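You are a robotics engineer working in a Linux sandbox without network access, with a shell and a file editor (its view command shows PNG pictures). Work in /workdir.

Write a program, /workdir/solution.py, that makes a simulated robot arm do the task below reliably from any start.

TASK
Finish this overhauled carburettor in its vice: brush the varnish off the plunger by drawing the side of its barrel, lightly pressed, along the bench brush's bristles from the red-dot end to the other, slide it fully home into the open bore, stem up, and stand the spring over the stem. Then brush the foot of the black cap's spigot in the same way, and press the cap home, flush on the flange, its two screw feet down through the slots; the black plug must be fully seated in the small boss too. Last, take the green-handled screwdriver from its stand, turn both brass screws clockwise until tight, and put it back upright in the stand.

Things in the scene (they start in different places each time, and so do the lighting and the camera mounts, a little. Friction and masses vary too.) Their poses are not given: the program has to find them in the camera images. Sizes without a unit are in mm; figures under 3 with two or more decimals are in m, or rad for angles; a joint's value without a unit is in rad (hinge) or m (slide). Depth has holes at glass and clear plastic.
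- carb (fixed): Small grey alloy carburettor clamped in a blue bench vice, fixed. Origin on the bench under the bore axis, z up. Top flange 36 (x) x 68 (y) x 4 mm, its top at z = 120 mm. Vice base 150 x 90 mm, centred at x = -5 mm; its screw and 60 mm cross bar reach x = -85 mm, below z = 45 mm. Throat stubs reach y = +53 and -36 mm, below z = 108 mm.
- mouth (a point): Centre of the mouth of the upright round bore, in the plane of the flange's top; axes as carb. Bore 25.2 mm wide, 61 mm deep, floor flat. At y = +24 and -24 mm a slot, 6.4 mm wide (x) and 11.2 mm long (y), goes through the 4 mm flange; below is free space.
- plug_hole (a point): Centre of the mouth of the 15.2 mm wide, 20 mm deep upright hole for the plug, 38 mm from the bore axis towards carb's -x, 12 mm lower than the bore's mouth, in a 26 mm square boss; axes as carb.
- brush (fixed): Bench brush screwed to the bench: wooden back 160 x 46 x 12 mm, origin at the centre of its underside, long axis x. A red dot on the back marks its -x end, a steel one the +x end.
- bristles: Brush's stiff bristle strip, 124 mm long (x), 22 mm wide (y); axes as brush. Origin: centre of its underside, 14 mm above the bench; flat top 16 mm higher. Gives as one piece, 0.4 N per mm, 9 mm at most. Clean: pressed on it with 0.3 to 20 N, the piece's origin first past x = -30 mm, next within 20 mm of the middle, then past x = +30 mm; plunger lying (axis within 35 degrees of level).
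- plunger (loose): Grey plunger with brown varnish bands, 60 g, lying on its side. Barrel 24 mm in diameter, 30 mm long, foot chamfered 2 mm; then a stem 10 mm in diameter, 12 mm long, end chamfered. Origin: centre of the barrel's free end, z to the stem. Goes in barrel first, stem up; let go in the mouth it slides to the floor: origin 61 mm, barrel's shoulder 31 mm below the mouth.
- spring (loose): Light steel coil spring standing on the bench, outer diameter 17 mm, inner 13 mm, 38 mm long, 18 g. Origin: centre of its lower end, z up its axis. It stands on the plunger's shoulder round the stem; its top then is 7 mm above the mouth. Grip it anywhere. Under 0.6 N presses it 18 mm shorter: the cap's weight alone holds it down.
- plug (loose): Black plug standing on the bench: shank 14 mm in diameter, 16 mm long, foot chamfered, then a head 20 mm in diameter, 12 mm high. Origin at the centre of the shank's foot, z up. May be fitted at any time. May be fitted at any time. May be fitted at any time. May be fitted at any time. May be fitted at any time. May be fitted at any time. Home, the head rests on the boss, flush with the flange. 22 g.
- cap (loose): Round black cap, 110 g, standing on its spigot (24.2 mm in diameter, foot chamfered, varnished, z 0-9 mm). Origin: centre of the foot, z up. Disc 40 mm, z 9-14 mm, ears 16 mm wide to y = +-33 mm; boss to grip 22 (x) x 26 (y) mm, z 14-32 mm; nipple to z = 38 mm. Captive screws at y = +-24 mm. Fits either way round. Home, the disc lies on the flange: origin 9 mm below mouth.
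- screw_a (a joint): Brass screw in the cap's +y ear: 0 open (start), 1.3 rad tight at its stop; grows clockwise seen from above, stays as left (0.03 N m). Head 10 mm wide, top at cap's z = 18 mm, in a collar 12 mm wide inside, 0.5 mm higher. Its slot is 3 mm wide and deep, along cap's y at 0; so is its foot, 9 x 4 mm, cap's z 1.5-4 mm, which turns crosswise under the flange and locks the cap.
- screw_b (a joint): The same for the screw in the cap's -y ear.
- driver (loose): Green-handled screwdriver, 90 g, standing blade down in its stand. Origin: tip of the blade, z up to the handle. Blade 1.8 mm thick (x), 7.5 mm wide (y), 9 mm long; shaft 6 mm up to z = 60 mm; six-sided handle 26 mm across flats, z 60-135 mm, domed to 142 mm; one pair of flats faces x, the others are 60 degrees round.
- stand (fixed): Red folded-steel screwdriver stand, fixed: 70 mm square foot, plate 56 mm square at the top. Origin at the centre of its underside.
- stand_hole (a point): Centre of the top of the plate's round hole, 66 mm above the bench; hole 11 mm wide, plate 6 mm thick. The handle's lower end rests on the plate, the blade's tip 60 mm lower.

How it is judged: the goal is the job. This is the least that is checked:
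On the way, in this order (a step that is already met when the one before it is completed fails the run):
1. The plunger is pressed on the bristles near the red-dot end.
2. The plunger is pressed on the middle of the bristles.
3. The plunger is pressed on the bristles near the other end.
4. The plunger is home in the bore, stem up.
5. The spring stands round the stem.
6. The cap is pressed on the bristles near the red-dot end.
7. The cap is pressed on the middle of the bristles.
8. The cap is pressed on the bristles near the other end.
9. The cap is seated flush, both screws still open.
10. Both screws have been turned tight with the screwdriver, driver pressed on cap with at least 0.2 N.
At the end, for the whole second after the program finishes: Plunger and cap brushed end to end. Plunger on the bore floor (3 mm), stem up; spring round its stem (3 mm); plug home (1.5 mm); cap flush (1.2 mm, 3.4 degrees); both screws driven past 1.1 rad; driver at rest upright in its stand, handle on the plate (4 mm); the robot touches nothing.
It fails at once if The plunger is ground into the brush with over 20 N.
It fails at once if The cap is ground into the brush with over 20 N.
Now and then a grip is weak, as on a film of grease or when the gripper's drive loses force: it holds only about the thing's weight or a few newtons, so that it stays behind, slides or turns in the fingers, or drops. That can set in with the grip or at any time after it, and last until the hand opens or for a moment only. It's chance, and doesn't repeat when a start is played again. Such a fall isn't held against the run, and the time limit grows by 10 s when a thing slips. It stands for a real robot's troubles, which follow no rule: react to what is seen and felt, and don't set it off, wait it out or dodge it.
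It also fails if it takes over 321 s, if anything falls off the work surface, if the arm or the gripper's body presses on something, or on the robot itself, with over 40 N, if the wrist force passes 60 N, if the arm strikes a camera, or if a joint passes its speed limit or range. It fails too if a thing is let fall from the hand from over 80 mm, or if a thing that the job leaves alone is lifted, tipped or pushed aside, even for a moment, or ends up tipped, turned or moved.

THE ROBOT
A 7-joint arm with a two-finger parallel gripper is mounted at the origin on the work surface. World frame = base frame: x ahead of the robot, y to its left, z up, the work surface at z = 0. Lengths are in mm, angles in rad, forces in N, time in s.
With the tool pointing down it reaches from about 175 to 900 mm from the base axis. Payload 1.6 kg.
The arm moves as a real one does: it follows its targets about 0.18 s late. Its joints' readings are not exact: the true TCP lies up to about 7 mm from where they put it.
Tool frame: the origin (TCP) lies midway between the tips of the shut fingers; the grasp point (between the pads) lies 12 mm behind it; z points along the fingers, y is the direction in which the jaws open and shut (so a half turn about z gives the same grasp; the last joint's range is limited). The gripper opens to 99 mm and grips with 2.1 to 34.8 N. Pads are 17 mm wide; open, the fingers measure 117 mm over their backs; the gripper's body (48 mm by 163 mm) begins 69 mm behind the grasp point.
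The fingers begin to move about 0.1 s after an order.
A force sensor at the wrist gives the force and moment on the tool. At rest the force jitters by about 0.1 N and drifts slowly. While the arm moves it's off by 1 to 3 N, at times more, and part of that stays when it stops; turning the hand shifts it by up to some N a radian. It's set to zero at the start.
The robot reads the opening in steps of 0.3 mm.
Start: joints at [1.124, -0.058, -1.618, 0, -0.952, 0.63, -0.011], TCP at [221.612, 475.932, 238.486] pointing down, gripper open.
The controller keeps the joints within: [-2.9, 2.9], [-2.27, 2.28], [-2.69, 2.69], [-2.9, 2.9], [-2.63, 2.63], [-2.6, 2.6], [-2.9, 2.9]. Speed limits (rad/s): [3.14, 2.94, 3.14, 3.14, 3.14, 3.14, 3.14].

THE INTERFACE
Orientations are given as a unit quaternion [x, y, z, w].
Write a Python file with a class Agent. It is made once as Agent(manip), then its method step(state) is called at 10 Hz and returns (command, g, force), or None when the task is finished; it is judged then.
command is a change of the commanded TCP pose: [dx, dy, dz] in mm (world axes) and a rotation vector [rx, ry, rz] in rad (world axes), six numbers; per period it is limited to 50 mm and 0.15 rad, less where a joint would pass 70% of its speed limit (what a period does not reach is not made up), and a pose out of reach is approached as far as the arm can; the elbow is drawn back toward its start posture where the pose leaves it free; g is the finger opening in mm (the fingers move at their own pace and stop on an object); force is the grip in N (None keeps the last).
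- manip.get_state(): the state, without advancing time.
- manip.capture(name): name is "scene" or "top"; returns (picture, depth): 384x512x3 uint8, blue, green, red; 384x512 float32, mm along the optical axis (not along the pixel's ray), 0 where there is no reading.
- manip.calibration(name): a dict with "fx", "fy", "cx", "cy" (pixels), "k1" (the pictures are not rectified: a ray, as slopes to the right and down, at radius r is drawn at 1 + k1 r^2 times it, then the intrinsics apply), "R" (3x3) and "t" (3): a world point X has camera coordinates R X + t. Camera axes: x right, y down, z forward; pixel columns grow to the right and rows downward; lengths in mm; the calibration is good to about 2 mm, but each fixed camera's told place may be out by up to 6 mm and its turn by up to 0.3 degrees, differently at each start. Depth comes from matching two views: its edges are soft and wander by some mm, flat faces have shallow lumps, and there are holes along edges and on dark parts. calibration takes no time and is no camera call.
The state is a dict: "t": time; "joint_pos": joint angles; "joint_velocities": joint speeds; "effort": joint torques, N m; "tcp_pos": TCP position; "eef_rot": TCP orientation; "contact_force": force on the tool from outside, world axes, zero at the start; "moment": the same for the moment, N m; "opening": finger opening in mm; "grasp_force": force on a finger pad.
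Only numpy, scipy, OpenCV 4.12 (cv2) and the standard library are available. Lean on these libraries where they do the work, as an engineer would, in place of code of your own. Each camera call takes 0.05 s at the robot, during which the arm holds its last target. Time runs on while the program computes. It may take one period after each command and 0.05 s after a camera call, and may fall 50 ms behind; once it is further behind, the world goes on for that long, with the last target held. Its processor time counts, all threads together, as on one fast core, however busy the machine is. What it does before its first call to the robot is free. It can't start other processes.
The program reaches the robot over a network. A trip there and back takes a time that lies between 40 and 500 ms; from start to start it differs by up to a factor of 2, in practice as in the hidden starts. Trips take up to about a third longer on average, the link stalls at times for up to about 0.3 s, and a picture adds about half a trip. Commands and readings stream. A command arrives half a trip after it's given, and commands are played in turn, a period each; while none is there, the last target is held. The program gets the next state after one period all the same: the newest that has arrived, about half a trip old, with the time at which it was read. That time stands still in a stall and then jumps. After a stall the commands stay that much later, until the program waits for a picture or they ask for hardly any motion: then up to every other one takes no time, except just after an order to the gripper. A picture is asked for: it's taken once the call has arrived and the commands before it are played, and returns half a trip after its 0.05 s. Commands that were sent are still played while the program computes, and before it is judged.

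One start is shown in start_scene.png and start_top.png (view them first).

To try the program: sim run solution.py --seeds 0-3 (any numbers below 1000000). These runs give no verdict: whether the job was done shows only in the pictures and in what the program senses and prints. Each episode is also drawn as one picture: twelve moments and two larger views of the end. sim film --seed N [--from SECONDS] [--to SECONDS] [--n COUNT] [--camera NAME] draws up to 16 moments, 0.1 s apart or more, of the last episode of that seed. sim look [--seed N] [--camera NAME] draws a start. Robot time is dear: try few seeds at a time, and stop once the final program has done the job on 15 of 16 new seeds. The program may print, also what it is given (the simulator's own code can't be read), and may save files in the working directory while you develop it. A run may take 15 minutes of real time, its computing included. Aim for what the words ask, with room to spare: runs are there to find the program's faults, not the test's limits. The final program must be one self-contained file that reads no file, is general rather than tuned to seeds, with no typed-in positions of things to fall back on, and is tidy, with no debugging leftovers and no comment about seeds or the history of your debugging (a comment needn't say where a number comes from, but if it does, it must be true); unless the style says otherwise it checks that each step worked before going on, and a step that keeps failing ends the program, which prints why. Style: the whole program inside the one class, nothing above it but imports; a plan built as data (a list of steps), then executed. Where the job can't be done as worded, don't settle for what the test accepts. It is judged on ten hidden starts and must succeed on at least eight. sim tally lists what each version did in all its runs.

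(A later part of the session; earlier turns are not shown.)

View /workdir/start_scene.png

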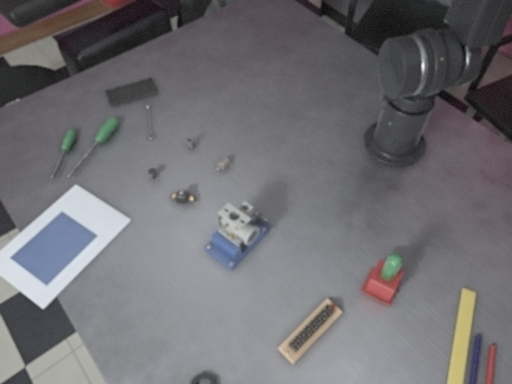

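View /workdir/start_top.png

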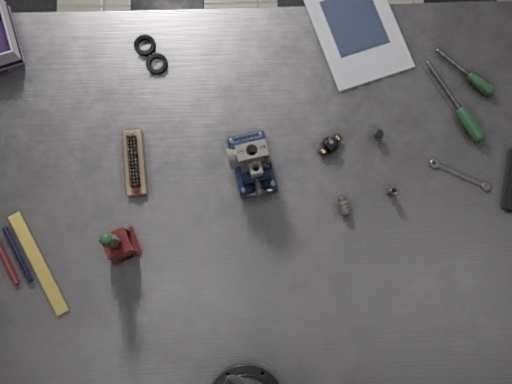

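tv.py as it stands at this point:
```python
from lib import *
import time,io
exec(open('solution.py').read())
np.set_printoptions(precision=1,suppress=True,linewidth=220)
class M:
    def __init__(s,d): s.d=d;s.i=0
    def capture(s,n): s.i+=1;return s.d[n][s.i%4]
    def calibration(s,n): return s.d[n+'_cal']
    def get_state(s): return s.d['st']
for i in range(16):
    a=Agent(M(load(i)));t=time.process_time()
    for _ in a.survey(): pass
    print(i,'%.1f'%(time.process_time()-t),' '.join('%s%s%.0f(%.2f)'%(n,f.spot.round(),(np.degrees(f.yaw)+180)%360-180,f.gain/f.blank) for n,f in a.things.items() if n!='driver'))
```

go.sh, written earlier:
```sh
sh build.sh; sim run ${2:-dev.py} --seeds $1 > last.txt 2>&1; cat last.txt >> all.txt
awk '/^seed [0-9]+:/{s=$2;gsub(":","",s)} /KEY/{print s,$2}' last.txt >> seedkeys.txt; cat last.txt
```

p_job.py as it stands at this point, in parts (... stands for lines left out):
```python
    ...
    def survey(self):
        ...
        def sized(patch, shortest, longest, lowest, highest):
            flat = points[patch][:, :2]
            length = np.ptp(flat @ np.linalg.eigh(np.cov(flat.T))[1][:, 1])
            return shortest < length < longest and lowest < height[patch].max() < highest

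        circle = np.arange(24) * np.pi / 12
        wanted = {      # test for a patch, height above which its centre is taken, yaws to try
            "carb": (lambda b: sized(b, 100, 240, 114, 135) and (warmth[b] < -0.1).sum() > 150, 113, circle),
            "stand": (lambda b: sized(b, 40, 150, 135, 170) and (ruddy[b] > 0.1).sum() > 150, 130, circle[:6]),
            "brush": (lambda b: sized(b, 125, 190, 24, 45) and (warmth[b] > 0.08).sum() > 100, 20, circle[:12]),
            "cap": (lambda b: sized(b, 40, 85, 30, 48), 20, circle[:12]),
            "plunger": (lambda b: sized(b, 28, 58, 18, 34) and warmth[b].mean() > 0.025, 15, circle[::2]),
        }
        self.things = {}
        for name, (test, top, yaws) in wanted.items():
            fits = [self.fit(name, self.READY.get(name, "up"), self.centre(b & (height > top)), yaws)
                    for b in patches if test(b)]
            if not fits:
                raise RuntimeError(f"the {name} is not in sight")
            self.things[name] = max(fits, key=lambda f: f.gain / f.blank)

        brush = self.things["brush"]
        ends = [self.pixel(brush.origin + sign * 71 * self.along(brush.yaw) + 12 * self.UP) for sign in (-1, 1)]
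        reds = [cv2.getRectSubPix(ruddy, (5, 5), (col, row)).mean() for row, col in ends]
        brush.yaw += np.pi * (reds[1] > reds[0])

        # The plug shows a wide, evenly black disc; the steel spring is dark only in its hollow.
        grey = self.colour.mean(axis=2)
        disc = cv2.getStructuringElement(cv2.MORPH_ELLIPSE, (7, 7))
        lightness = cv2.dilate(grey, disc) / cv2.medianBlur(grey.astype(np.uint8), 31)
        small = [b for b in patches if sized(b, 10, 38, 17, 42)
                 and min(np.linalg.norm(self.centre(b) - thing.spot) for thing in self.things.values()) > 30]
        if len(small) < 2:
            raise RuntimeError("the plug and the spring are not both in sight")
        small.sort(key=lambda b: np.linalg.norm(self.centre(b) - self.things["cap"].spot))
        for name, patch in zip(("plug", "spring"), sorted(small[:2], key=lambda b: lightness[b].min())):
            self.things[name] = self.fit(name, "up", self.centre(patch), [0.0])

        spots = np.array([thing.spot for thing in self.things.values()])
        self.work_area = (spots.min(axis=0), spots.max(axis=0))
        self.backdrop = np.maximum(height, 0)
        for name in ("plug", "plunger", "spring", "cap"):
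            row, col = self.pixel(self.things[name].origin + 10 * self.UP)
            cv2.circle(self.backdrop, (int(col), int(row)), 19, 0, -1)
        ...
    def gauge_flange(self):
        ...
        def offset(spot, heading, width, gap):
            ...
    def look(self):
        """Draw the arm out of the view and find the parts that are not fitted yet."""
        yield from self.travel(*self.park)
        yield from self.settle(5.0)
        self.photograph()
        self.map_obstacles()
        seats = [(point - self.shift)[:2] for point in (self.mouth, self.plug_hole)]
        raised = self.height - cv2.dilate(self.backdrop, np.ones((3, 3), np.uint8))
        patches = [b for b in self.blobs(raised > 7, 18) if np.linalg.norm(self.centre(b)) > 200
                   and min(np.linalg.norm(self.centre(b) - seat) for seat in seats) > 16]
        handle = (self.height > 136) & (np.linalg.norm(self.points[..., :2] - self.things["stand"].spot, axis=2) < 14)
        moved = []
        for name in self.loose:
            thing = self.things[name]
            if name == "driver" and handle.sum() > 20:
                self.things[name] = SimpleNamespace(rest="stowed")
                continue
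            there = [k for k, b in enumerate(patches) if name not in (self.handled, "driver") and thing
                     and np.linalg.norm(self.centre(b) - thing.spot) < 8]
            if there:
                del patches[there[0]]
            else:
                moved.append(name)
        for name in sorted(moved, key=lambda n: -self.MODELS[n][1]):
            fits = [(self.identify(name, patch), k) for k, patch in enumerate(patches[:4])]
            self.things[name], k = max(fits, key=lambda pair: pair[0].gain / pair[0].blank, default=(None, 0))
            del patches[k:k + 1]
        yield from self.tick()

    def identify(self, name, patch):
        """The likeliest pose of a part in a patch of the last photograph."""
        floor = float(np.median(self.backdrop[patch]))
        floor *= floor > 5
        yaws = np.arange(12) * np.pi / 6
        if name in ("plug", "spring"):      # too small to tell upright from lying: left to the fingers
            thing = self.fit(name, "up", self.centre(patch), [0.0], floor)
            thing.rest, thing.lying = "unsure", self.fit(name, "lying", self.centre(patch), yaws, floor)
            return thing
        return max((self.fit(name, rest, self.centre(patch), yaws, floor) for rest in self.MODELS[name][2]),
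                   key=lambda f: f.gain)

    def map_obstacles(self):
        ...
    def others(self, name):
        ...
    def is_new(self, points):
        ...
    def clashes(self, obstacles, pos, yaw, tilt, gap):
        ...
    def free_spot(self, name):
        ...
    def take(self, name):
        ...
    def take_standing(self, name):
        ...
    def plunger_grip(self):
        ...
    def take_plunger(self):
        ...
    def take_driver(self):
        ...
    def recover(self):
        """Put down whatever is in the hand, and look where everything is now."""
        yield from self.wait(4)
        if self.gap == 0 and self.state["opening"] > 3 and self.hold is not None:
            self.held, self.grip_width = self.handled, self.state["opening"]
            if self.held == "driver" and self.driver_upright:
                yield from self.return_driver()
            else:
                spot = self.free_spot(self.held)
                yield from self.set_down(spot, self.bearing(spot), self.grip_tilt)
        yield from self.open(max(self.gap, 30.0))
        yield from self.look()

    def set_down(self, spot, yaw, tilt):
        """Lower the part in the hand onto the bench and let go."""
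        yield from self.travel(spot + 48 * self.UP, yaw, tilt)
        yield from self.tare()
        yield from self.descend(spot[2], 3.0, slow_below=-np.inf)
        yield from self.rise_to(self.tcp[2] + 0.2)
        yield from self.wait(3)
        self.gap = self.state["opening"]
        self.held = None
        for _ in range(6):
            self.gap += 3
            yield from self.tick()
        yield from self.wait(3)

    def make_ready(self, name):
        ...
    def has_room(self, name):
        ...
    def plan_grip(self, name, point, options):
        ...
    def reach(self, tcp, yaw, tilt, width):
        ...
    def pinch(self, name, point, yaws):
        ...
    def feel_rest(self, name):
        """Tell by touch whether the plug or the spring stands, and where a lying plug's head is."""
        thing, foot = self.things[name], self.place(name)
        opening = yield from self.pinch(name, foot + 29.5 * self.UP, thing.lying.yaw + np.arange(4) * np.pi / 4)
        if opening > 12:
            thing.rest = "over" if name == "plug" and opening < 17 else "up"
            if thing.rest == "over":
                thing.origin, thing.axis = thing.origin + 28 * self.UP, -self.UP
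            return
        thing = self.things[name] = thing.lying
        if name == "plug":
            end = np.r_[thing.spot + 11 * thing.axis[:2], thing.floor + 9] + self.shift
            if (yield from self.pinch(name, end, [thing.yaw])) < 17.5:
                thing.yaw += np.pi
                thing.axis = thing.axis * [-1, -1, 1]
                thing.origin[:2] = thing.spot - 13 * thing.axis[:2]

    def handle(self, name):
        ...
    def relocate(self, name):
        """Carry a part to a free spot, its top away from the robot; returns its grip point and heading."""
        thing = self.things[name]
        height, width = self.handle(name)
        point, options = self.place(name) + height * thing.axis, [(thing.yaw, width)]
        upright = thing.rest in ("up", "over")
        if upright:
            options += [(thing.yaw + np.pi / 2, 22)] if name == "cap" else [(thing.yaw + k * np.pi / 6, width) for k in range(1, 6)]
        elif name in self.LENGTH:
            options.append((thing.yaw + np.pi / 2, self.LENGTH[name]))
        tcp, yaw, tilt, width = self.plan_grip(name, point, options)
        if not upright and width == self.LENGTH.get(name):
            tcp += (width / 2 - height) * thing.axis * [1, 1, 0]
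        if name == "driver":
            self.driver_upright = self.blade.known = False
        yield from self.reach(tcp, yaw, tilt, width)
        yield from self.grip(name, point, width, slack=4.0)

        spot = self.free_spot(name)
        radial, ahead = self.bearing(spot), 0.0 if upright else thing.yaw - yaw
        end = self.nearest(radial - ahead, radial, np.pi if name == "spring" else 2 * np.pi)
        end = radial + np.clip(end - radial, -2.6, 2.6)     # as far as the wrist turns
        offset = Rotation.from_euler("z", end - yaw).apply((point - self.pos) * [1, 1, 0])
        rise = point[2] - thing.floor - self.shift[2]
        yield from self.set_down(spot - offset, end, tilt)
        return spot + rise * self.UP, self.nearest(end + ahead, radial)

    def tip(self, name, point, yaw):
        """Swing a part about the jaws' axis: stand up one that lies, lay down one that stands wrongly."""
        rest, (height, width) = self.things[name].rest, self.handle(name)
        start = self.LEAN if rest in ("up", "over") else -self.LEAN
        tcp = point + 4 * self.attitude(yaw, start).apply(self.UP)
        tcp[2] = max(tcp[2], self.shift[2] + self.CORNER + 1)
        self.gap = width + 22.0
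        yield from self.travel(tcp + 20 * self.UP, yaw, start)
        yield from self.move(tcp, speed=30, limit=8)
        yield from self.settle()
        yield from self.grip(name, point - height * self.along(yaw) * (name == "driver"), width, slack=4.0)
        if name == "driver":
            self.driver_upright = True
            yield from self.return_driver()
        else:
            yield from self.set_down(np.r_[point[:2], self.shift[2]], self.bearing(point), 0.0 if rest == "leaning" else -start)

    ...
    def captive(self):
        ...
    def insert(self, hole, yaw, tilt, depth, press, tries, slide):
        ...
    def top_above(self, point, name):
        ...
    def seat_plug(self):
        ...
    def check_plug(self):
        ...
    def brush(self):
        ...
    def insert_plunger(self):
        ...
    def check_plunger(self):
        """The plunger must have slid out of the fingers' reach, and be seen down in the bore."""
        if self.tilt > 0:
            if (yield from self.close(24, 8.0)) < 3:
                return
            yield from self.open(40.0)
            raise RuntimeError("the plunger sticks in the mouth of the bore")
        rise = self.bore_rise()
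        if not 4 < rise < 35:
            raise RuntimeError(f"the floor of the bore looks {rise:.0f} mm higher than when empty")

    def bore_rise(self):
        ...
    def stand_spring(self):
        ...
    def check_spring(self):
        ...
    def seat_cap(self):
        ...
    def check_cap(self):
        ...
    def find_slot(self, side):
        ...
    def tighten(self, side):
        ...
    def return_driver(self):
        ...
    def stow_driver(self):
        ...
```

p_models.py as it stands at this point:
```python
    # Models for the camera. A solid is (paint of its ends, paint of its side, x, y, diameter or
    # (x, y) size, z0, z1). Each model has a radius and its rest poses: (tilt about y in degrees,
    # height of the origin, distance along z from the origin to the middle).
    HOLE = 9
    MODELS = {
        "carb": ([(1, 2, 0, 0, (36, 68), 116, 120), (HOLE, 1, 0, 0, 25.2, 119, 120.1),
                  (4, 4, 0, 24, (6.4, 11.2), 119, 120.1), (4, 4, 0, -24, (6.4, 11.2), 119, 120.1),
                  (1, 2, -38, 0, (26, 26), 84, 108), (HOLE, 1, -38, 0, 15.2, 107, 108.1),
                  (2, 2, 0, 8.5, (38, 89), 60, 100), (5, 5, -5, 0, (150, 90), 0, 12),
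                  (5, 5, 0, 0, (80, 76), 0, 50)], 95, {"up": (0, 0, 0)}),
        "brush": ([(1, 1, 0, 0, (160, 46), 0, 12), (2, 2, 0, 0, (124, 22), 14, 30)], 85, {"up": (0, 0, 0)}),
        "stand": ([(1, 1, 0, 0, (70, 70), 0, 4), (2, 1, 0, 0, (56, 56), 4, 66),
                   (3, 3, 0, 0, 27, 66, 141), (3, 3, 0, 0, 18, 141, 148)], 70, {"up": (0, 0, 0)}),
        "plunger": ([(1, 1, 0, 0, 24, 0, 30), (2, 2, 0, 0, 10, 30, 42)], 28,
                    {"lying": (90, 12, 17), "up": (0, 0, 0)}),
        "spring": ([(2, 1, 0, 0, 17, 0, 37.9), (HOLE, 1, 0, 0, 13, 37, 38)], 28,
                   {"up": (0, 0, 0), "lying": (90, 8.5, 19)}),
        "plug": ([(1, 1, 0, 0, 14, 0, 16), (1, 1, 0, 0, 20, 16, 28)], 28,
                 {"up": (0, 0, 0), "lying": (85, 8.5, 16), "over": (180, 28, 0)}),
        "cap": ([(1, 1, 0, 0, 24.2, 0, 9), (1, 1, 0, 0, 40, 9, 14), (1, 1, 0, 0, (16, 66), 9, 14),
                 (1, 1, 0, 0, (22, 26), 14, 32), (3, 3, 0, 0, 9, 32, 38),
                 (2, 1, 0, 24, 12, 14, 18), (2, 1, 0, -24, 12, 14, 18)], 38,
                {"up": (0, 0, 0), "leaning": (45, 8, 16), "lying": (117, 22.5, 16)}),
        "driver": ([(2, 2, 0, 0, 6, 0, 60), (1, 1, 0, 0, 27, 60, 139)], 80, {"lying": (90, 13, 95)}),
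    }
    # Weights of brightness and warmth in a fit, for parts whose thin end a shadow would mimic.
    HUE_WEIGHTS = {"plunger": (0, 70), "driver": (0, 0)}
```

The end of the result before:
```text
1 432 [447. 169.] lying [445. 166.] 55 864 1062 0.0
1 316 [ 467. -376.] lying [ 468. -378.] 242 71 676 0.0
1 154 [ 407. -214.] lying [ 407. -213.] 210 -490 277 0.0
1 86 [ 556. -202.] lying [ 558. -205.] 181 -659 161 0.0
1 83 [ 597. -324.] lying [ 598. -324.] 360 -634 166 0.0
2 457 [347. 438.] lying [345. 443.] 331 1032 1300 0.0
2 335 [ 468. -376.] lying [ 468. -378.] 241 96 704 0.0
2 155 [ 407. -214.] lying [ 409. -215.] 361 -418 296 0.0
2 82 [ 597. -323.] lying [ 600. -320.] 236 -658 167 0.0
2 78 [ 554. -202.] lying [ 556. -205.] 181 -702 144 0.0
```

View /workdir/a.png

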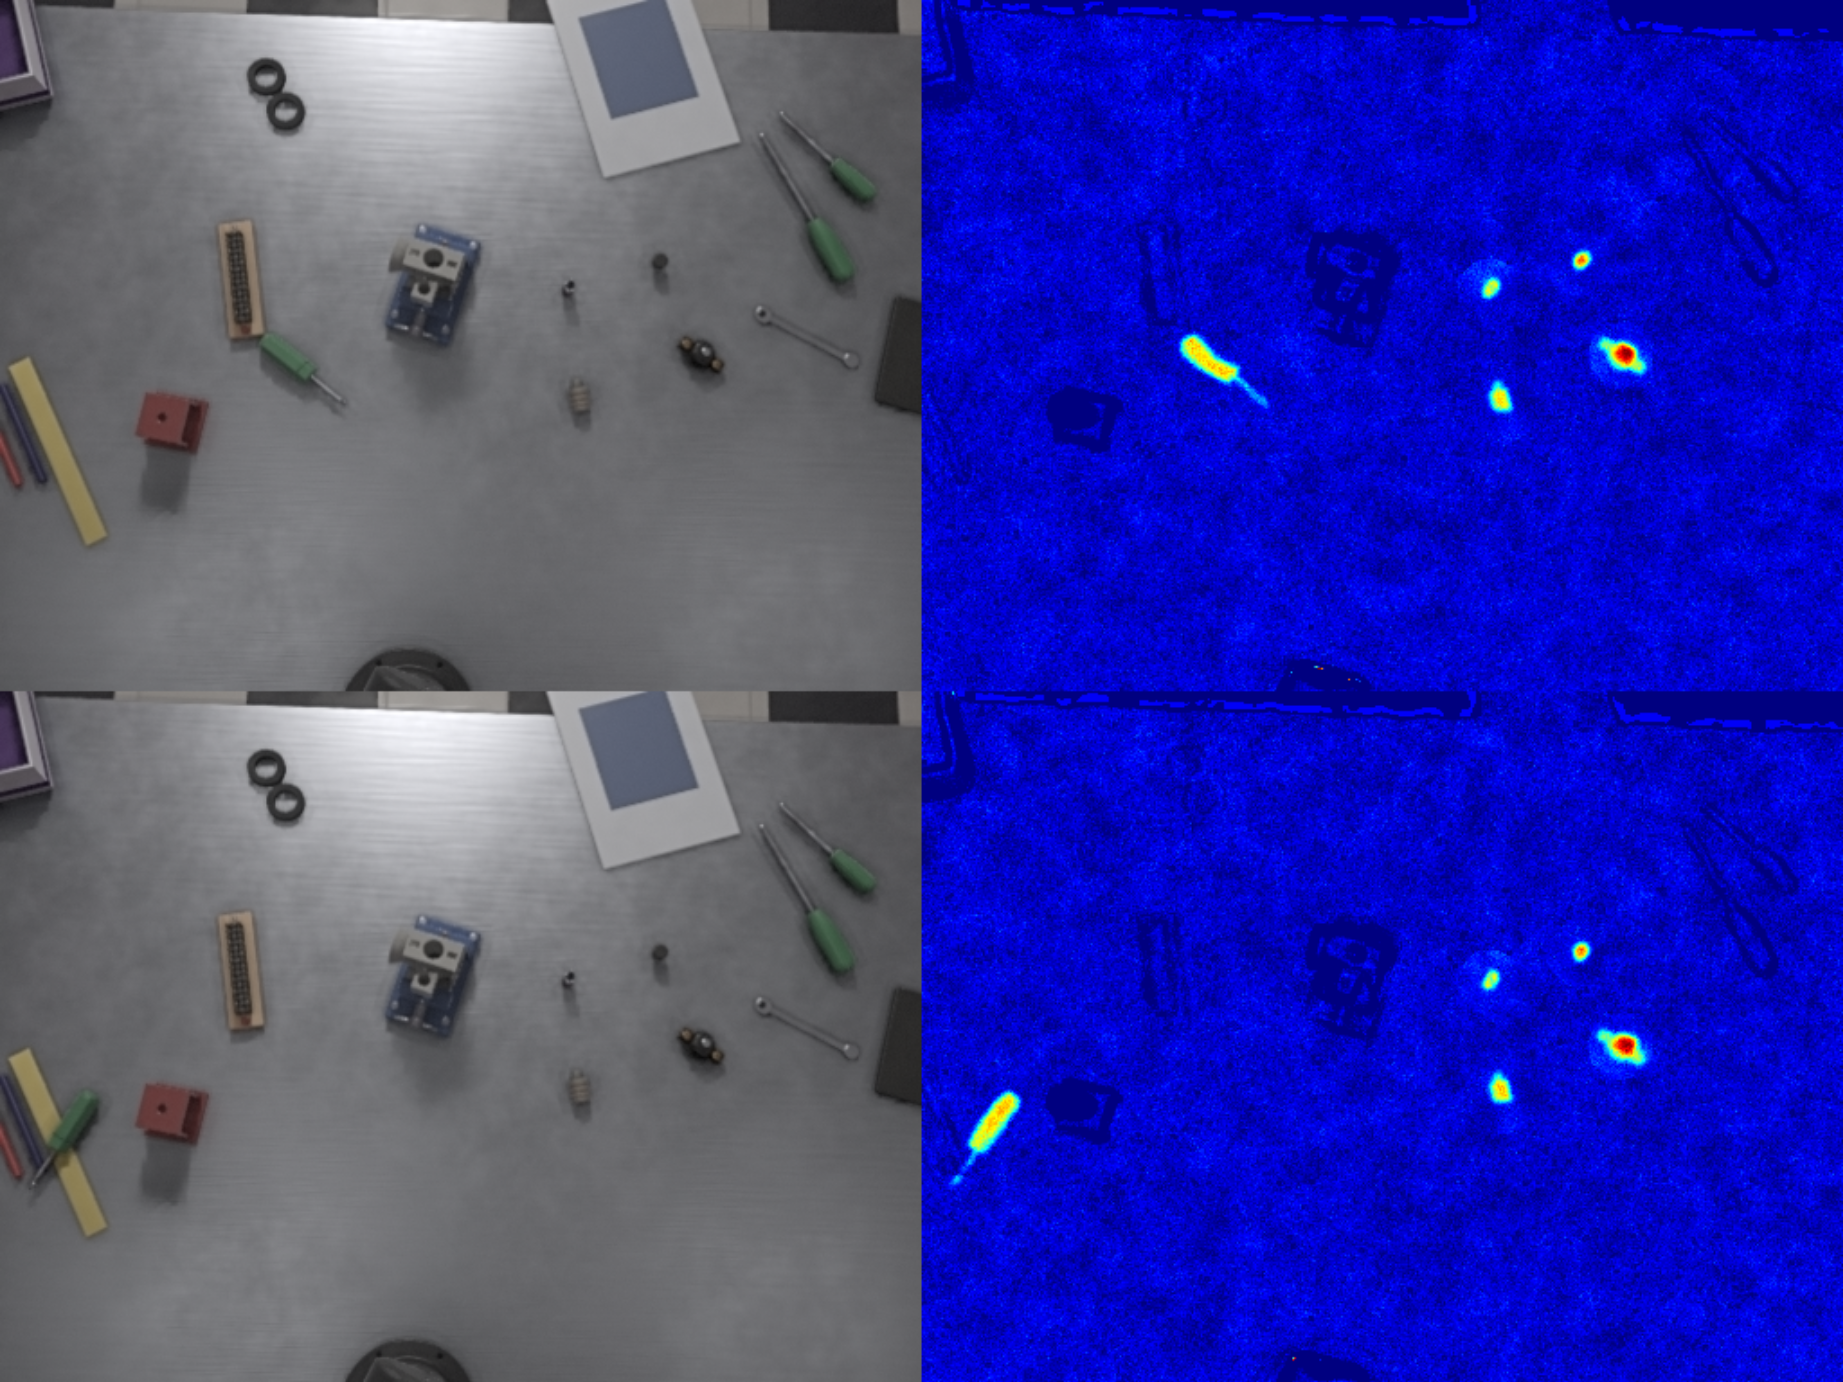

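```bash
cd /workdir; cat >> tv.py <<'E'
    t=time.process_time();print('    room',[a.has_room(n) for n in a.loose],'%.2f'%(time.process_time()-t),a.free_spot('plunger'),a.free_spot('driver'))
E
OMP_NUM_THREADS=1 python3 tv.py | grep room
cat > faults.json <<'E'
{"8":{"steps":[2,3,4,5],"drops":[["plug",440,-150,45,0,-45,-100],["spring",560,-240,55,-20,-45,-100]]},
 "9":{"steps":[3,4,7],"drops":[["plunger",400,90,60,0,0,250],["cap",450,-170,55,0,-45,0]]},
 "10":{"steps":[3,4,2],"drops":[["plunger",520,-150,45,0,45,0],["plunger",400,-100,60,120,-20,-150],["plug",480,170,60,0,45,0]]}}
E
sh go.sh 8-10 fault.py | grep -v "^ *[0-9.]* \(close\|height\) \(68\|36\|err\)" | sed 's/array//g'
```

```text
    room [True, True, True, True, True] 0.02 [445.  182.1   0. ] [445.  170.1   0. ]
    room [True, True, True, True, True] 0.02 [472.6 -78.    0. ] [472.6 -78.    0. ]
    room [True, True, True, True, True] 0.02 [440.  189.7   0. ] [440.  189.7   0. ]
    room [True, True, True, True, True] 0.02 [449.7 152.4   0. ] [449.7 152.4   0. ]
    room [True, True, True, True, True] 0.02 [442. 172.   0.] [442. 172.   0.]
    room [True, True, True, True, True] 0.02 [437.8 175.7   0. ] [437.8 175.7   0. ]
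    room [True, True, True, True, True] 0.02 [465.2 164.8   0. ] [465.2 164.8   0. ]
    room [True, True, True, True, True] 0.02 [468.8 -91.3   0. ] [468.8 -91.3   0. ]
    room [True, True, True, True, True] 0.02 [466.2 -82.    0. ] [466.2 -82.    0. ]
    room [True, True, True, True, True] 0.02 [444.2 178.1   0. ] [444.2 178.1   0. ]
    room [True, True, True, True, True] 0.02 [471.2 140.2   0. ] [471.2 140.2   0. ]
    room [True, True, True, True, True] 0.02 [443.8 176.4   0. ] [443.8 176.4   0. ]
    room [True, True, True, True, True] 0.02 [467.4 -86.4   0. ] [467.4 -86.4   0. ]
    room [True, True, True, True, True] 0.02 [444.7 204.2   0. ] [432.7 192.2   0. ]
    room [True, True, True, True, True] 0.02 [443.  165.1   0. ] [443.  165.1   0. ]
    room [True, True, True, True, True] 0.03 [472.6 -92.2   0. ] [472.6 -92.2   0. ]
seed 8: ran (198.84 s, 0.47 s of it while the program computed)
  peaks (forces smoothed over 0.04 s; joint_speed as a share of its limit): {'wrist_N': 17.13, 'joint_speed': 0.47}
  printed:
    KEY 6963
      0.6 s  done: find everything
       shift [1.1 7.1 3.3] dyaw 0.63 mouth [523.6  62.7 123.3] standyaw 76
     19.9 s  done: measure the flange by touch
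       25.4 close 20.0 -> 19.6  f 14/14.0 yaw 6 d [-0.1 -0.  -0.1] [-0.5  0.3  1.3]
       29.3 close 20.0 -> 19.0  f 20/20.0 yaw -84 d [-0.1 -0.  -0. ] [-0.3  0.9  0. ]
     34.5 s  could not seat the plug: injected drop
       40.4 look bore -1.6 [('plug', 'unsure', ([ 410., -226.]), 11, 0.0), ('plunger', None, ([0.]), 0, 0), ('spring', 'up', ([ 580., -228.]), 0, 0.0), ('cap', 'up', ([ 602., -330.]), 140, 0.0), ('driver', 'stowed', ([0.]), 0, 0)]
       50.0 close 16.0 -> 0.5  f 8/1.0 yaw 14 d [ 0.4 -0.2  0.1] [ 0.4 -0.1  1.6]
       55.5 close 16.0 -> 26.4  f 8/7.4 yaw 14 d [-0. -0. -0.] [ 0.1 -0.1  0.4]
       58.0 close 20.0 -> 26.9  f 20/16.7 yaw 14 d [ 0. -0. -0.] [ 0.1 -0.   0. ]
       59.6 close 20.0 -> 23.7  f 20/4.3 yaw 14 d [-0.1  0.  -0. ] [0.1 0.1 0.1]
       61.0 close 20.0 -> 23.4  f 20/20.0 yaw 14 d [-0. -0.  0.] [-0.1  0.1 -0.2]
       80.9 close 20.0 -> 23.4  f 20/20.0 yaw -2 d [-0.  -0.  -0.2] [-0.9  0.2  0.2]
       95.2 look bore -1.8 [('plug', 'unsure', ([ 401., -268.]), 10, 0.0), ('plunger', 'lying', ([ 457., -210.]), 230, 0.0), ('spring', 'up', ([ 580., -228.]), 0, 0.0), ('cap', 'up', ([ 602., -330.]), 140, 0.0), ('driver', 'stowed', ([0.]), 0, 0)]
       104.5 close 16.0 -> 23.9  f 8/7.9 yaw -59 d [ 0. -0. -0.] [-0.3  0.1  0.4]
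       109.4 close 20.0 -> 23.7  f 14/14.0 yaw 12 d [ 0.  -0.1  0. ] [-0.5 -0.4  1.7]
       113.3 close 20.0 -> 23.7  f 20/1.5 yaw -78 d [-0. -0. -0.] [-0.   0.1  0.1]
       114.6 close 20.0 -> 23.4  f 20/20.0 yaw -78 d [ 0.  0. -0.] [ 0.3  0.  -0.2]
       115.8 close 20.0 -> 23.4  f 20/20.0 yaw -78 d [ 0.   0.1 -0. ] [0.  0.2 0. ]
    116.2 s  could not seat the plug: no good grip on the plug: the fingers closed to 23.4 mm
       121.8 look bore 0.1 [('plug', 'unsure', ([ 399., -267.]), -4, 0.0), ('plunger', 'lying', ([ 457., -210.]), 230, 0.0), ('spring', 'up', ([ 580., -228.]), 0, 0.0), ('cap', 'up', ([ 602., -330.]), 140, 0.0), ('driver', 'stowed', ([0.]), 0, 0)]
       131.3 close 16.0 -> 23.7  f 8/8.0 yaw -64 d [-0.  -0.1 -0. ] [-0.2  0.1  0. ]
       136.6 close 20.0 -> 23.7  f 14/14.0 yaw 12 d [ 0.1 -0.   0. ] [-0.5 -0.4  1.9]
       140.2 close 20.0 -> 23.7  f 20/19.9 yaw -78 d [-0.  0. -0.] [ 0.2 -0.2 -0.2]
       141.7 close 20.0 -> 23.4  f 20/20.0 yaw -78 d [-0.  0. -0.] [ 0.3 -0.  -0.2]
       143.1 close 20.0 -> 23.4  f 20/20.0 yaw -78 d [-0.  0. -0.] [ 0.2 -0.1 -0.2]
    143.5 s  could not seat the plug: no good grip on the plug: the fingers closed to 23.4 mm
       149.0 look bore 1.5 [('plug', 'unsure', ([ 395., -266.]), 4, 0.0), ('plunger', 'lying', ([ 457., -210.]), 230, 0.0), ('spring', 'up', ([ 580., -228.]), 0, 0.0), ('cap', 'up', ([ 602., -330.]), 140, 0.0), ('driver', 'stowed', ([0.]), 0, 0)]
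       158.2 close 16.0 -> 23.9  f 8/7.9 yaw -59 d [ 0. -0. -0.] [-0.2 -0.  -0. ]
       163.2 close 20.0 -> 23.7  f 14/14.0 yaw 12 d [ 0.  -0.1  0. ] [-0.5 -0.4  1.3]
       167.0 close 20.0 -> 23.7  f 20/19.7 yaw -78 d [-0.1 -0.  -0. ] [ 0.1 -0.  -0.3]
       168.4 close 20.0 -> 23.7  f 20/19.9 yaw -78 d [-0.   0.1 -0. ] [ 0.1  0.  -0.4]
       169.8 close 20.0 -> 23.4  f 20/20.0 yaw -78 d [ 0.   0.1 -0. ] [ 0.2  0.1 -0.3]
    170.2 s  could not seat the plug: no good grip on the plug: the fingers closed to 23.4 mm
       175.6 look bore 0.4 [('plug', 'unsure', ([ 392., -264.]), 2, 0.0), ('plunger', 'lying', ([ 457., -210.]), 230, 0.0), ('spring', 'up', ([ 580., -228.]), 0, 0.0), ('cap', 'up', ([ 602., -330.]), 140, 0.0), ('driver', 'stowed', ([0.]), 0, 0)]
       184.8 close 16.0 -> 24.2  f 8/7.9 yaw -82 d [ 0.  -0.1  0. ] [ 0.1 -0.2  0.1]
       190.4 close 20.0 -> 23.7  f 14/13.9 yaw 12 d [ 0.  -0.1  0. ] [-0.7 -0.8  1.4]
       194.2 close 20.0 -> 23.9  f 20/19.7 yaw -78 d [-0.1 -0.  -0. ] [ 0.1  0.2 -0.3]
       195.6 close 20.0 -> 23.7  f 20/19.8 yaw -78 d [-0.   0.1 -0. ] [ 0.   0.1 -0.3]
       197.0 close 20.0 -> 23.4  f 20/20.0 yaw -78 d [-0.   0.1 -0. ] [ 0.1 -0.  -0.1]
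    197.3 s  could not seat the plug: no good grip on the plug: the fingers closed to 23.4 mm
    Giving up: could not seat the plug in 5 tries.
seed 9: ran (152.97 s, 0.45 s of it while the program computed)
  peaks (forces smoothed over 0.04 s; joint_speed as a share of its limit): {'wrist_N': 21.37, 'joint_speed': 0.45}
  printed:
    KEY 17705
      0.5 s  done: find everything
       shift [-2.9  0.4  3.4] dyaw 0.13 mouth [559.4  -4.  123.4] standyaw 63
     19.6 s  done: measure the flange by touch
       28.8 close 24.0 -> 23.1  f 30/29.8 yaw -2 d [-0.2  0.1 -0.1] [ 0.   0.3 -0.2]
     33.7 s  could not brush the plunger: injected drop
       37.5 look bore 1.1 [('plug', 'up', ([ 485., -350.]), 2, 0.0), ('plunger', 'up', ([387., 270.]), 63, 0.0), ('spring', 'up', ([ 616., -337.]), 3, 0.0), ('cap', 'up', ([ 560., -196.]), 15, 0.0), ('driver', 'stowed', ([0.]), 0, 0)]
       45.3 close 24.0 -> 35.1  f 30/28.8 yaw -27 d [-0.2  0.  -0.2] [-0.1 -0.1  1.3]
       46.9 close 24.0 -> 17.7  f 30/27.3 yaw -27 d [-0.2  0.1 -0.1] [-0.  -0.   0.1]
     47.2 s  could not brush the plunger: no good grip on the plunger: the fingers closed to 17.7 mm
       51.3 look bore 0.3 [('plug', 'up', ([ 485., -350.]), 2, 0.0), ('plunger', 'lying', ([403., 259.]), 138, 0.0), ('spring', 'up', ([ 616., -337.]), 3, 0.0), ('cap', 'up', ([ 560., -196.]), 15, 0.0), ('driver', 'stowed', ([0.]), 0, 0)]
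       59.6 close 24.0 -> 23.7  f 30/28.6 yaw -42 d [-0.1  0.1 -0.1] [-0.1  0.1  0.6]
       76.8 look bore 1.6 [('plug', 'up', ([ 485., -350.]), 2, 0.0), ('plunger', 'lying', ([446., 179.]), 49, 0.0), ('spring', 'up', ([ 616., -337.]), 3, 0.0), ('cap', 'up', ([ 560., -196.]), 15, 0.0), ('driver', 'stowed', ([0.]), 0, 0)]
       84.4 close 24.0 -> 23.1  f 30/29.9 yaw 49 d [-0.2  0.1 -0.1] [ 0.2 -0.3 -0.1]
     94.1 s  done: brush the plunger
       102.9 insert [ 0.2 -1.9 -8.6] [-0.3  0.2  0.1]
       captive True
       107.1 close 24.0 -> 0.5  f 8/0.0 yaw -0 d [-0.2  0.1 -0.1] [0.1 0.3 0.3]
    107.1 s  done: slide the plunger home
       112.2 close 26.0 -> 25.8  f 14/14.0 yaw 15 d [-0.1  0.  -0. ] [0.1 0.3 0.8]
       116.3 close 22.0 -> 21.8  f 32/32.0 yaw -75 d [-0.   0.  -0.1] [-0.5  0.5  0.6]
    121.2 s  could not press the cap home: injected drop
       126.6 look bore 16.9 [('plug', 'up', ([ 485., -350.]), 2, 0.0), ('spring', 'up', ([ 616., -337.]), 3, 0.0), ('cap', 'up', ([ 436., -165.]), 53, 0.0), ('driver', 'stowed', ([0.]), 0, 0)]
       132.2 close 26.0 -> 25.8  f 14/14.0 yaw 53 d [ 0.  -0.1  0. ] [0.1 0.3 0.8]
       136.7 close 22.0 -> 21.8  f 32/32.0 yaw -37 d [-0.2  0.1 -0.1] [-0.3  0.   0.4]
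       146.3 insert [ 0.5  0.  -8.6] [-1.1 -0.1  8. ]
    151.5 s  done: press the cap home
seed 10: ran (257.02 s, 0.46 s of it while the program computed)
  peaks (forces smoothed over 0.04 s; joint_speed as a share of its limit): {'wrist_N': 22.17, 'joint_speed': 0.47}
  printed:
    KEY 63325
      0.6 s  done: find everything
       shift [3.3 8.7 3.4] dyaw 0.87 mouth [565.  -11.6 123.4] standyaw 78
     19.6 s  done: measure the flange by touch
       27.8 close 24.0 -> 23.1  f 30/29.9 yaw 10 d [-0.2  0.  -0.1] [ 0.1  0.1 -0.1]
     33.5 s  could not brush the plunger: injected drop
       39.5 look bore 0.8 [('plug', 'up', ([ 594., -323.]), 7, 0.0), ('plunger', 'up', ([ 513., -153.]), 24, 0.0), ('spring', 'up', ([ 553., -201.]), 4, 0.0), ('cap', 'up', ([ 468., -376.]), 147, 0.0), ('driver', 'stowed', ([0.]), 0, 0)]
       48.2 close 24.0 -> 23.4  f 30/30.0 yaw 24 d [-0.1 -0.  -0.1] [-0.3 -0.   0.2]
       62.4 close 24.0 -> 23.7  f 30/6.1 yaw -16 d [-0.1  0.  -0.1] [ 0.3 -0.1  0.5]
       63.6 close 24.0 -> 23.1  f 30/30.0 yaw -16 d [-0.2  0.  -0.1] [ 0.4 -0.2  0.4]
       78.1 look bore 1.3 [('plug', 'up', ([ 594., -323.]), 7, 0.0), ('plunger', 'lying', ([ 475., -148.]), 339, 0.0), ('spring', 'up', ([ 553., -201.]), 4, 0.0), ('cap', 'up', ([ 468., -376.]), 147, 0.0), ('driver', 'stowed', ([0.]), 0, 0)]
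       86.8 close 24.0 -> 23.4  f 30/29.7 yaw -21 d [-0.2  0.  -0.1] [ 0.2  0.2 -0.2]
     93.0 s  could not brush the plunger: injected drop
       98.5 look bore 3.6 [('plug', 'up', ([ 594., -323.]), 7, 0.0), ('plunger', 'lying', ([ 396., -193.]), 106, 0.0), ('spring', 'up', ([ 553., -201.]), 4, 0.0), ('cap', 'up', ([ 468., -376.]), 147, 0.0), ('driver', 'stowed', ([0.]), 0, 0)]
       107.2 close 24.0 -> 23.4  f 30/29.9 yaw -74 d [-0.1 -0.  -0. ] [ 0.  -0.2  0.3]
       124.4 look bore 3.0 [('plug', 'up', ([ 594., -323.]), 7, 0.0), ('plunger', 'lying', ([ 419., -205.]), 7, 0.0), ('spring', 'up', ([ 553., -201.]), 4, 0.0), ('cap', 'up', ([ 468., -376.]), 147, 0.0), ('driver', 'stowed', ([0.]), 0, 0)]
       133.5 close 24.0 -> 23.1  f 30/30.0 yaw 7 d [-0.1  0.  -0.1] [0.1 0.1 0. ]
    143.8 s  done: brush the plunger
       151.9 insert [-0.1 -0.5 -8.7] [ 0.3 -0.3  0.1]
       captive True
       156.4 close 24.0 -> 0.5  f 8/0.0 yaw -1 d [-0.2  0.  -0.2] [-0.2  0.   0.6]
    156.4 s  done: slide the plunger home
       161.9 close 20.0 -> 19.6  f 14/14.0 yaw 17 d [-0.2  0.  -0.1] [-0.3  0.1  0.4]
       165.6 close 20.0 -> 19.0  f 20/20.0 yaw -73 d [-0.2  0.1 -0.1] [ 0.2 -0.2  0.5]
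    172.1 s  could not seat the plug: injected drop
       177.0 look bore 12.9 [('plug', 'unsure', ([468., 157.]), 8, 0.0), ('spring', 'up', ([ 553., -201.]), 4, 0.0), ('cap', 'up', ([ 468., -376.]), 147, 0.0), ('driver', 'stowed', ([0.]), 0, 0)]
       184.9 close 16.0 -> 0.5  f 8/0.0 yaw 18 d [-0.1  0.  -0.1] [-0.2  0.2  0.3]
       190.1 close 16.0 -> 19.6  f 8/7.9 yaw 18 d [-0.1  0.  -0.1] [-0.  -0.2  0.2]
       192.6 close 20.0 -> 19.3  f 20/20.0 yaw 18 d [-0.1  0.  -0.1] [ 0.  -0.  -0.1]
       211.9 close 20.0 -> 19.0  f 20/20.0 yaw 48 d [-0.2 -0.  -0.2] [-0.6  0.3  0.4]
       225.3 look bore 12.1 [('plug', 'unsure', ([475., 140.]), 3, 0.0), ('spring', 'up', ([ 553., -201.]), 4, 0.0), ('cap', 'up', ([ 468., -376.]), 147, 0.0), ('driver', 'stowed', ([0.]), 0, 0)]
       233.5 close 16.0 -> 19.0  f 8/8.0 yaw 8 d [-0.1  0.  -0.1] [-0.  -0.1  0.3]
       238.2 close 20.0 -> 19.6  f 14/14.0 yaw 62 d [-0.1  0.  -0. ] [-0.3 -0.2  0.4]
       242.0 close 20.0 -> 19.0  f 20/20.0 yaw -28 d [-0.1  0.  -0.1] [ 0.2 -0.2 -0.3]
       250.7 insert [  0.4  -0.  -15.9] [-1.7  0.1  8.6]
    255.6 s  done: seat the plug
seed 8 drawn, picture: /workdir/pics/film_36_8.png
seed 9 drawn, picture: /workdir/pics/film_36_9.png
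seed 10 drawn, picture: /workdir/pics/film_36_10.png
3 run
```

```bash
cd /workdir; python3 - <<'E'
s=open('p_job.py').read()
a=s.index("        seats = [(point - self.shift)");b=s.index("    def identify")
s=s[:a]+'''        handle = (self.height > 136) & (np.linalg.norm(self.points[..., :2] - self.things["stand"].spot, axis=2) < 14)
        moved = []
        for name in self.loose:
            patch, heights = self.imprints.get(name, (None, None))
            if name == "driver" and handle.sum() > 20:
                self.things[name] = SimpleNamespace(rest="stowed")
            elif name != self.handled and patch is not None and np.mean(np.abs(self.height[patch] - heights)) < 3:
                self.height[cv2.dilate(patch.astype(np.uint8), np.ones((3, 3), np.uint8)) > 0] = 0
            else:
                moved.append(name)
        seats = [(point - self.shift)[:2] for point in (self.mouth, self.plug_hole)]
        raised = self.height - cv2.dilate(self.backdrop, np.ones((3, 3), np.uint8))
        patches = [b for b in self.blobs(raised > 7, 18) if 200 < np.linalg.norm(self.centre(b)) < 850
                   and min(np.linalg.norm(self.centre(b) - seat) for seat in seats) > 16]
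        for name in sorted(moved, key=list(self.MODELS).index):
            fits = [(self.identify(name, patch), k) for k, patch in enumerate(patches[:4])]
            self.things[name], k = max(fits, key=lambda pair: pair[0].gain, default=(None, 0))
            self.imprints.pop(name, None)
            if fits:
                self.remember(name, patches.pop(k))
        yield from self.tick()

    def remember(self, name, patch):
        """Keep a part's outline, to tell later whether it has been disturbed."""
        self.imprints[name] = (patch, self.height[patch])

'''+s[b:]
s=s.replace("""            fits = [self.fit(name, self.READY.get(name, "up"), self.centre(b & (height > top)), yaws)
                    for b in patches if test(b)]""","""            fits = [(self.fit(name, self.READY.get(name, "up"), self.centre(b & (height > top)), yaws), b)
                    for b in patches if test(b)]""")
s=s.replace("""            self.things[name] = max(fits, key=lambda f: f.gain / f.blank)
""","""            self.things[name], patch = max(fits, key=lambda pair: pair[0].gain / pair[0].blank)
            self.remember(name, patch)
""")
s=s.replace("""            self.things[name] = self.fit(name, "up", self.centre(patch), [0.0])
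""","""            self.things[name] = self.fit(name, "up", self.centre(patch), [0.0])
            self.remember(name, patch)
""")
s=s.replace("        self.things = {}\n","        self.things, self.imprints = {}, {}\n")
s=s.replace('''    def set_down(self, spot, yaw, tilt):
        """Lower the part in the hand onto the bench and let go."""
        yield from self.travel(spot + 48 * self.UP, yaw, tilt)''','''    def set_down(self, spot, yaw, tilt, height):
        """Feel down to the bench from a TCP height, and let go of the part in the hand."""
        yield from self.travel(spot + height * self.UP, yaw, tilt)''')
s=s.replace("self.bearing(spot), self.grip_tilt)","self.bearing(spot), self.grip_tilt, 42)")
s=s.replace("self.set_down(spot - offset, end, tilt)","self.set_down(spot - offset, end, tilt, self.pos[2] - thing.floor - self.shift[2] + 8)")
s=s.replace("""            yield from self.set_down(np.r_[point[:2], self.shift[2]], self.bearing(point), 0.0 if rest == "leaning" else -start)""","""            end = 0.0 if rest == "leaning" else -start
            yield from self.set_down(np.r_[point[:2], self.shift[2]], self.bearing(point), end, 28)""")
s=s.replace("if not 4 < rise < 35","if not 7 < rise < 35")
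s=s.replace("""        if opening > 12:
            thing.rest""","""        if opening > 22:
            raise RuntimeError(f"what was taken for the {name} is {opening:.0f} mm wide")
        if opening > 12:
            thing.rest""")
open('p_job.py','w').write(s)
s=open('p_models.py').read()
a=s.index('        "plunger"');b=s.index('    }\n')
s=s[:a]+'''        "driver": ([(2, 2, 0, 0, 6, 0, 60), (1, 1, 0, 0, 27, 60, 139)], 80, {"lying": (90, 13, 95)}),
        "cap": ([(1, 1, 0, 0, 24.2, 0, 9), (1, 1, 0, 0, 40, 9, 14), (1, 1, 0, 0, (16, 66), 9, 14),
                 (1, 1, 0, 0, (22, 26), 14, 32), (3, 3, 0, 0, 9, 32, 38),
                 (2, 1, 0, 24, 12, 14, 18), (2, 1, 0, -24, 12, 14, 18)], 38,
                {"up": (0, 0, 0), "leaning": (45, 8, 16), "lying": (117, 22.5, 16)}),
        "plunger": ([(1, 1, 0, 0, 24, 0, 30), (2, 2, 0, 0, 10, 30, 42)], 28,
                    {"lying": (90, 12, 17), "up": (0, 0, 0)}),
        "plug": ([(1, 1, 0, 0, 14, 0, 16), (1, 1, 0, 0, 20, 16, 28)], 28, {"up": (0, 0, 0), "lying": (85, 8.5, 16)}),
        "spring": ([(2, 1, 0, 0, 17, 0, 37.9), (HOLE, 1, 0, 0, 13, 37, 38)], 28,
                   {"up": (0, 0, 0), "lying": (90, 8.5, 19)}),
'''+s[b:]
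open('p_models.py','w').write(s)
E
cat > faults.json <<'E'
{"8":{"steps":[2,3,4,5],"drops":[["plug",440,-150,45,0,-45,-100],["spring",560,-240,55,-20,-45,-100]]},
 "11":{"steps":[3,4,7,8,10],"drops":[["cap",430,-120,75,0,-45,-300],["driver",440,130,110,-30,-25,-100]]}}
E
sh go.sh 8,11 fault.py | grep -v "^ *[0-9.]* \(close\|height\) \(68\|36\|err\)" | sed 's/array//g'
```

```text
seed 8: ran (236.27 s, 0.33 s of it while the program computed)
  peaks (forces smoothed over 0.04 s; joint_speed as a share of its limit): {'wrist_N': 17.13, 'joint_speed': 0.5}
  printed:
    KEY 6963
      0.6 s  done: find everything
       shift [1.1 7.1 3.3] dyaw 0.63 mouth [523.6  62.7 123.3] standyaw 76
     19.9 s  done: measure the flange by touch
       25.4 close 20.0 -> 19.6  f 14/14.0 yaw 6 d [-0.1 -0.  -0.1] [-0.5  0.3  1.3]
       29.3 close 20.0 -> 19.0  f 20/20.0 yaw -84 d [-0.1 -0.  -0. ] [-0.3  0.9  0. ]
     34.5 s  could not seat the plug: injected drop
       40.3 look bore -1.6 [('plug', 'unsure', ([ 440., -218.]), 0, 0.0), ('plunger', 'lying', ([ 412., -228.]), -7, 0.0), ('spring', 'up', ([ 580., -228.]), 0, 0.0), ('cap', 'up', ([ 602., -330.]), 140, 0.0), ('driver', 'stowed', ([0.]), 0, 0)]
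       50.0 close 16.0 -> 0.5  f 8/0.0 yaw -19 d [ 0. -0. -0.] [-0.1 -0.  -0.3]
       55.8 close 16.0 -> 20.4  f 8/8.0 yaw -19 d [ 0. -0. -0.] [-0.  -0.2  0. ]
       58.2 close 20.0 -> 19.6  f 20/18.4 yaw -19 d [-0. -0. -0.] [-0.2  0.   0.3]
       68.2 close 20.0 -> 19.9  f 20/20.0 yaw -23 d [-0.1  0.  -0.1] [ 0.3 -0.4  1. ]
       82.5 look bore -1.6 [('plug', 'unsure', ([ 466., -200.]), 0, 0.0), ('plunger', 'lying', ([ 406., -228.]), 21, 0.0), ('spring', 'up', ([ 580., -228.]), 0, 0.0), ('cap', 'up', ([ 602., -330.]), 140, 0.0), ('driver', 'stowed', ([0.]), 0, 0)]
       91.9 close 16.0 -> 19.0  f 8/8.0 yaw 5 d [ 0. -0. -0.] [0.  0.1 0.5]
       96.1 close 20.0 -> 19.6  f 14/14.0 yaw 23 d [ 0. -0.  0.] [-0.1 -0.3  0.6]
       99.8 close 20.0 -> 19.0  f 20/20.0 yaw -67 d [-0. -0. -0.] [ 0.3  0.5 -0.1]
       109.0 insert [  0.4   0.  -15.9] [-1.6 -0.2  8.5]
    113.9 s  done: seat the plug
       122.2 close 24.0 -> 23.4  f 30/29.8 yaw 21 d [-0.1 -0.  -0. ] [ 0.  -0.  -0.6]
    133.6 s  done: brush the plunger
       141.7 insert [-0.1 -0.  -8.8] [ 0.  -0.1  0.1]
       captive True
       146.2 close 24.0 -> 0.5  f 8/0.0 yaw 7 d [-0. -0. -0.] [-0.3  0.1  0.6]
    146.2 s  done: slide the plunger home
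       151.9 close 17.0 -> 16.6  f 14/14.0 yaw 24 d [-0.1 -0.  -0.1] [-0.2 -0.2  0.8]
       155.7 close 17.0 -> 16.0  f 15/15.0 yaw -66 d [-0.  0. -0.] [0.3 0.4 0.9]
    160.2 s  could not stand the spring over the stem: injected drop
       166.1 look bore 16.3 [('spring', 'unsure', ([ 546., -303.]), 10, 0.0), ('cap', 'up', ([ 602., -330.]), 140, 0.0), ('driver', 'stowed', ([0.]), 0, 0)]
       176.3 close 16.0 -> 0.5  f 8/0.0 yaw -30 d [-0.1 -0.  -0.1] [0.2 0.  0.3]
       181.8 close 17.0 -> 16.3  f 15/15.0 yaw -30 d [ 0. -0. -0.] [-0.  -0.2  0.4]
       191.8 close 17.0 -> 16.0  f 15/15.0 yaw -27 d [-0. -0. -0.] [ 0.3 -0.1  0.3]
       206.2 look bore 16.4 [('spring', 'unsure', ([ 510., -270.]), -1, 0.0), ('cap', 'up', ([ 602., -330.]), 140, 0.0), ('driver', 'stowed', ([0.]), 0, 0)]
       215.9 close 16.0 -> 16.9  f 8/8.0 yaw 1 d [ 0.  -0.1 -0.1] [ 0.1 -0.   0.2]
       220.2 close 17.0 -> 16.3  f 14/14.0 yaw 18 d [ 0.  -0.1 -0. ] [ 0.  -0.1  0.7]
       224.0 close 17.0 -> 16.0  f 15/15.0 yaw -72 d [-0.1 -0.  -0. ] [0.7 0.3 0. ]
       232.6 close 17.0 -> 0.5  f 8/0.0 yaw 14 d [-0.1 -0.  -0. ] [ 0.  -0.1 -0.2]
       234.6 close 17.0 -> 16.0  f 5/5.0 yaw 14 d [-0. -0. -0.] [ 0.1 -0.1  0.1]
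    234.9 s  done: stand the spring over the stem
seed 11: ran (251.06 s, 0.62 s of it while the program computed)
  peaks (forces smoothed over 0.04 s; joint_speed as a share of its limit): {'wrist_N': 22.42, 'joint_speed': 0.58}
  printed:
    KEY 53222
      0.7 s  done: find everything
       shift [4.6 3.1 3.3] dyaw 0.15 mouth [511.1  16.2 123.3] standyaw 2
     19.8 s  done: measure the flange by touch
       28.0 close 24.0 -> 23.1  f 30/29.8 yaw -6 d [-0.1  0.  -0.1] [ 0.  -0.2 -0.2]
     40.1 s  done: brush the plunger
       49.2 insert [ 0.3 -2.1 -8.8] [0.  0.1 0.2]
       captive True
       53.2 close 24.0 -> 0.5  f 8/0.0 yaw 2 d [ 0. -0.  0.] [-0.   0.1  0.6]
     53.2 s  done: slide the plunger home
       58.8 close 26.0 -> 25.8  f 14/14.0 yaw -31 d [ 0.1 -0.1  0. ] [0.8 0.1 2.3]
       62.7 close 22.0 -> 21.8  f 32/32.0 yaw -121 d [ 0.1 -0.1 -0.1] [0.4 0.5 1. ]
     68.4 s  could not press the cap home: injected drop
       74.2 look bore 14.1 [('plug', 'up', ([ 581., -221.]), 9, 0.0), ('spring', 'up', ([ 609., -340.]), 5, 0.0), ('cap', 'lying', ([ 401., -329.]), 263, 0.0), ('driver', 'stowed', ([0.]), 0, 0)]
       83.0 close 66.0 -> 64.2  f 32/32.0 yaw -97 d [ 0.1 -0.  -0.1] [ 0.7 -0.1  1.1]
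       93.7 close 66.0 -> 64.2  f 32/32.0 yaw -39 d [-0.  -0.  -0.2] [-0.1 -0.3  0.8]
       107.5 look bore 13.8 [('plug', 'up', ([ 581., -221.]), 9, 0.0), ('spring', 'up', ([ 609., -340.]), 5, 0.0), ('cap', 'up', ([ 383., -316.]), 151, 0.0), ('driver', 'stowed', ([0.]), 0, 0)]
       113.4 close 26.0 -> 25.8  f 14/14.0 yaw -29 d [ 0.1 -0.1  0. ] [ 0.5 -0.5  2.7]
       117.3 close 22.0 -> 21.8  f 32/32.0 yaw -119 d [ 0.1 -0.1 -0.1] [0.5 0.2 1.5]
       127.7 insert [ 0.6 -0.  -8.7] [-1.5 -0.4  9.1]
    132.7 s  done: press the cap home
       138.1 close 28.0 -> 28.8  f 8/8.0 yaw -28 d [ 0.   0.1 -0.1] [ 0.1  0.1 -0.1]
       142.0 close 28.0 -> 27.2  f 34/34.0 yaw 62 d [-0.1 -0.  -0.1] [ 0.   0.1 -0.1]
       144.4 close 28.0 -> 28.0  f 34/34.0 yaw 68 d [-0.1 -0.  -0.1] [-0.1  0.   0.2]
       147.1 close 28.0 -> 26.7  f 34/34.0 yaw 58 d [-0.1 -0.  -0.1] [-0.3 -0.   0.3]
       149.5 close 28.0 -> 26.1  f 34/34.0 yaw 54 d [-0.  -0.  -0.1] [-0.   0.1  0.2]
    156.5 s  could not tighten the first screw: injected drop
       160.8 look bore 61.8 [('plug', 'up', ([ 581., -221.]), 9, 0.0), ('spring', 'up', ([ 609., -340.]), 5, 0.0), ('driver', 'lying', ([377., 114.]), -12, 0.0)]
       168.7 close 28.0 -> 28.6  f 34/34.0 yaw -12 d [ 0.   0.  -0.1] [-0.  -0.   0.1]
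       178.9 close 28.0 -> 28.3  f 34/34.0 yaw 20 d [ 0.   0.  -0.1] [0.6 0.3 1.3]
       189.2 insert [ -0.   -0.  -11.5] [ 0.2 -0.4  0.3]
       198.7 look bore 63.2 [('plug', 'up', ([ 581., -221.]), 9, 0.0), ('spring', 'up', ([ 609., -340.]), 5, 0.0), ('driver', 'stowed', ([0.]), 0, 0)]
       203.6 close 28.0 -> 28.0  f 8/8.0 yaw -36 d [ 0.1  0.1 -0. ] [ 0.3 -0.   0.5]
       207.4 close 28.0 -> 28.0  f 34/34.0 yaw 54 d [ 0.  -0.1 -0.1] [-0.2  0.1  0.1]
       209.7 close 28.0 -> 26.7  f 34/34.0 yaw 64 d [-0.  -0.1 -0.1] [-0.3  0.1 -0.1]
       212.3 close 28.0 -> 26.1  f 34/34.0 yaw 68 d [-0.  -0.  -0.1] [ 0.3 -0.   0.1]
    depth 0.0 0.0 0.0 0.36
    depth -1.05 0.0 0.0 2.99
    torque 0.057 rise 0.01 [-0.2  1.4  6.6]
    229.7 s  done: tighten the first screw
       240.7 insert [ -0.1  -0.  -11.7] [-0.  -0.2  0.1]
       249.7 look bore 62.6 [('plug', 'up', ([ 581., -221.]), 9, 0.0), ('spring', 'up', ([ 609., -340.]), 5, 0.0), ('driver', 'stowed', ([0.]), 0, 0)]
    249.7 s  done: put the screwdriver back
seed 8 drawn, picture: /workdir/pics/film_38_8.png
seed 11 drawn, picture: /workdir/pics/film_38_11.png
2 run
```

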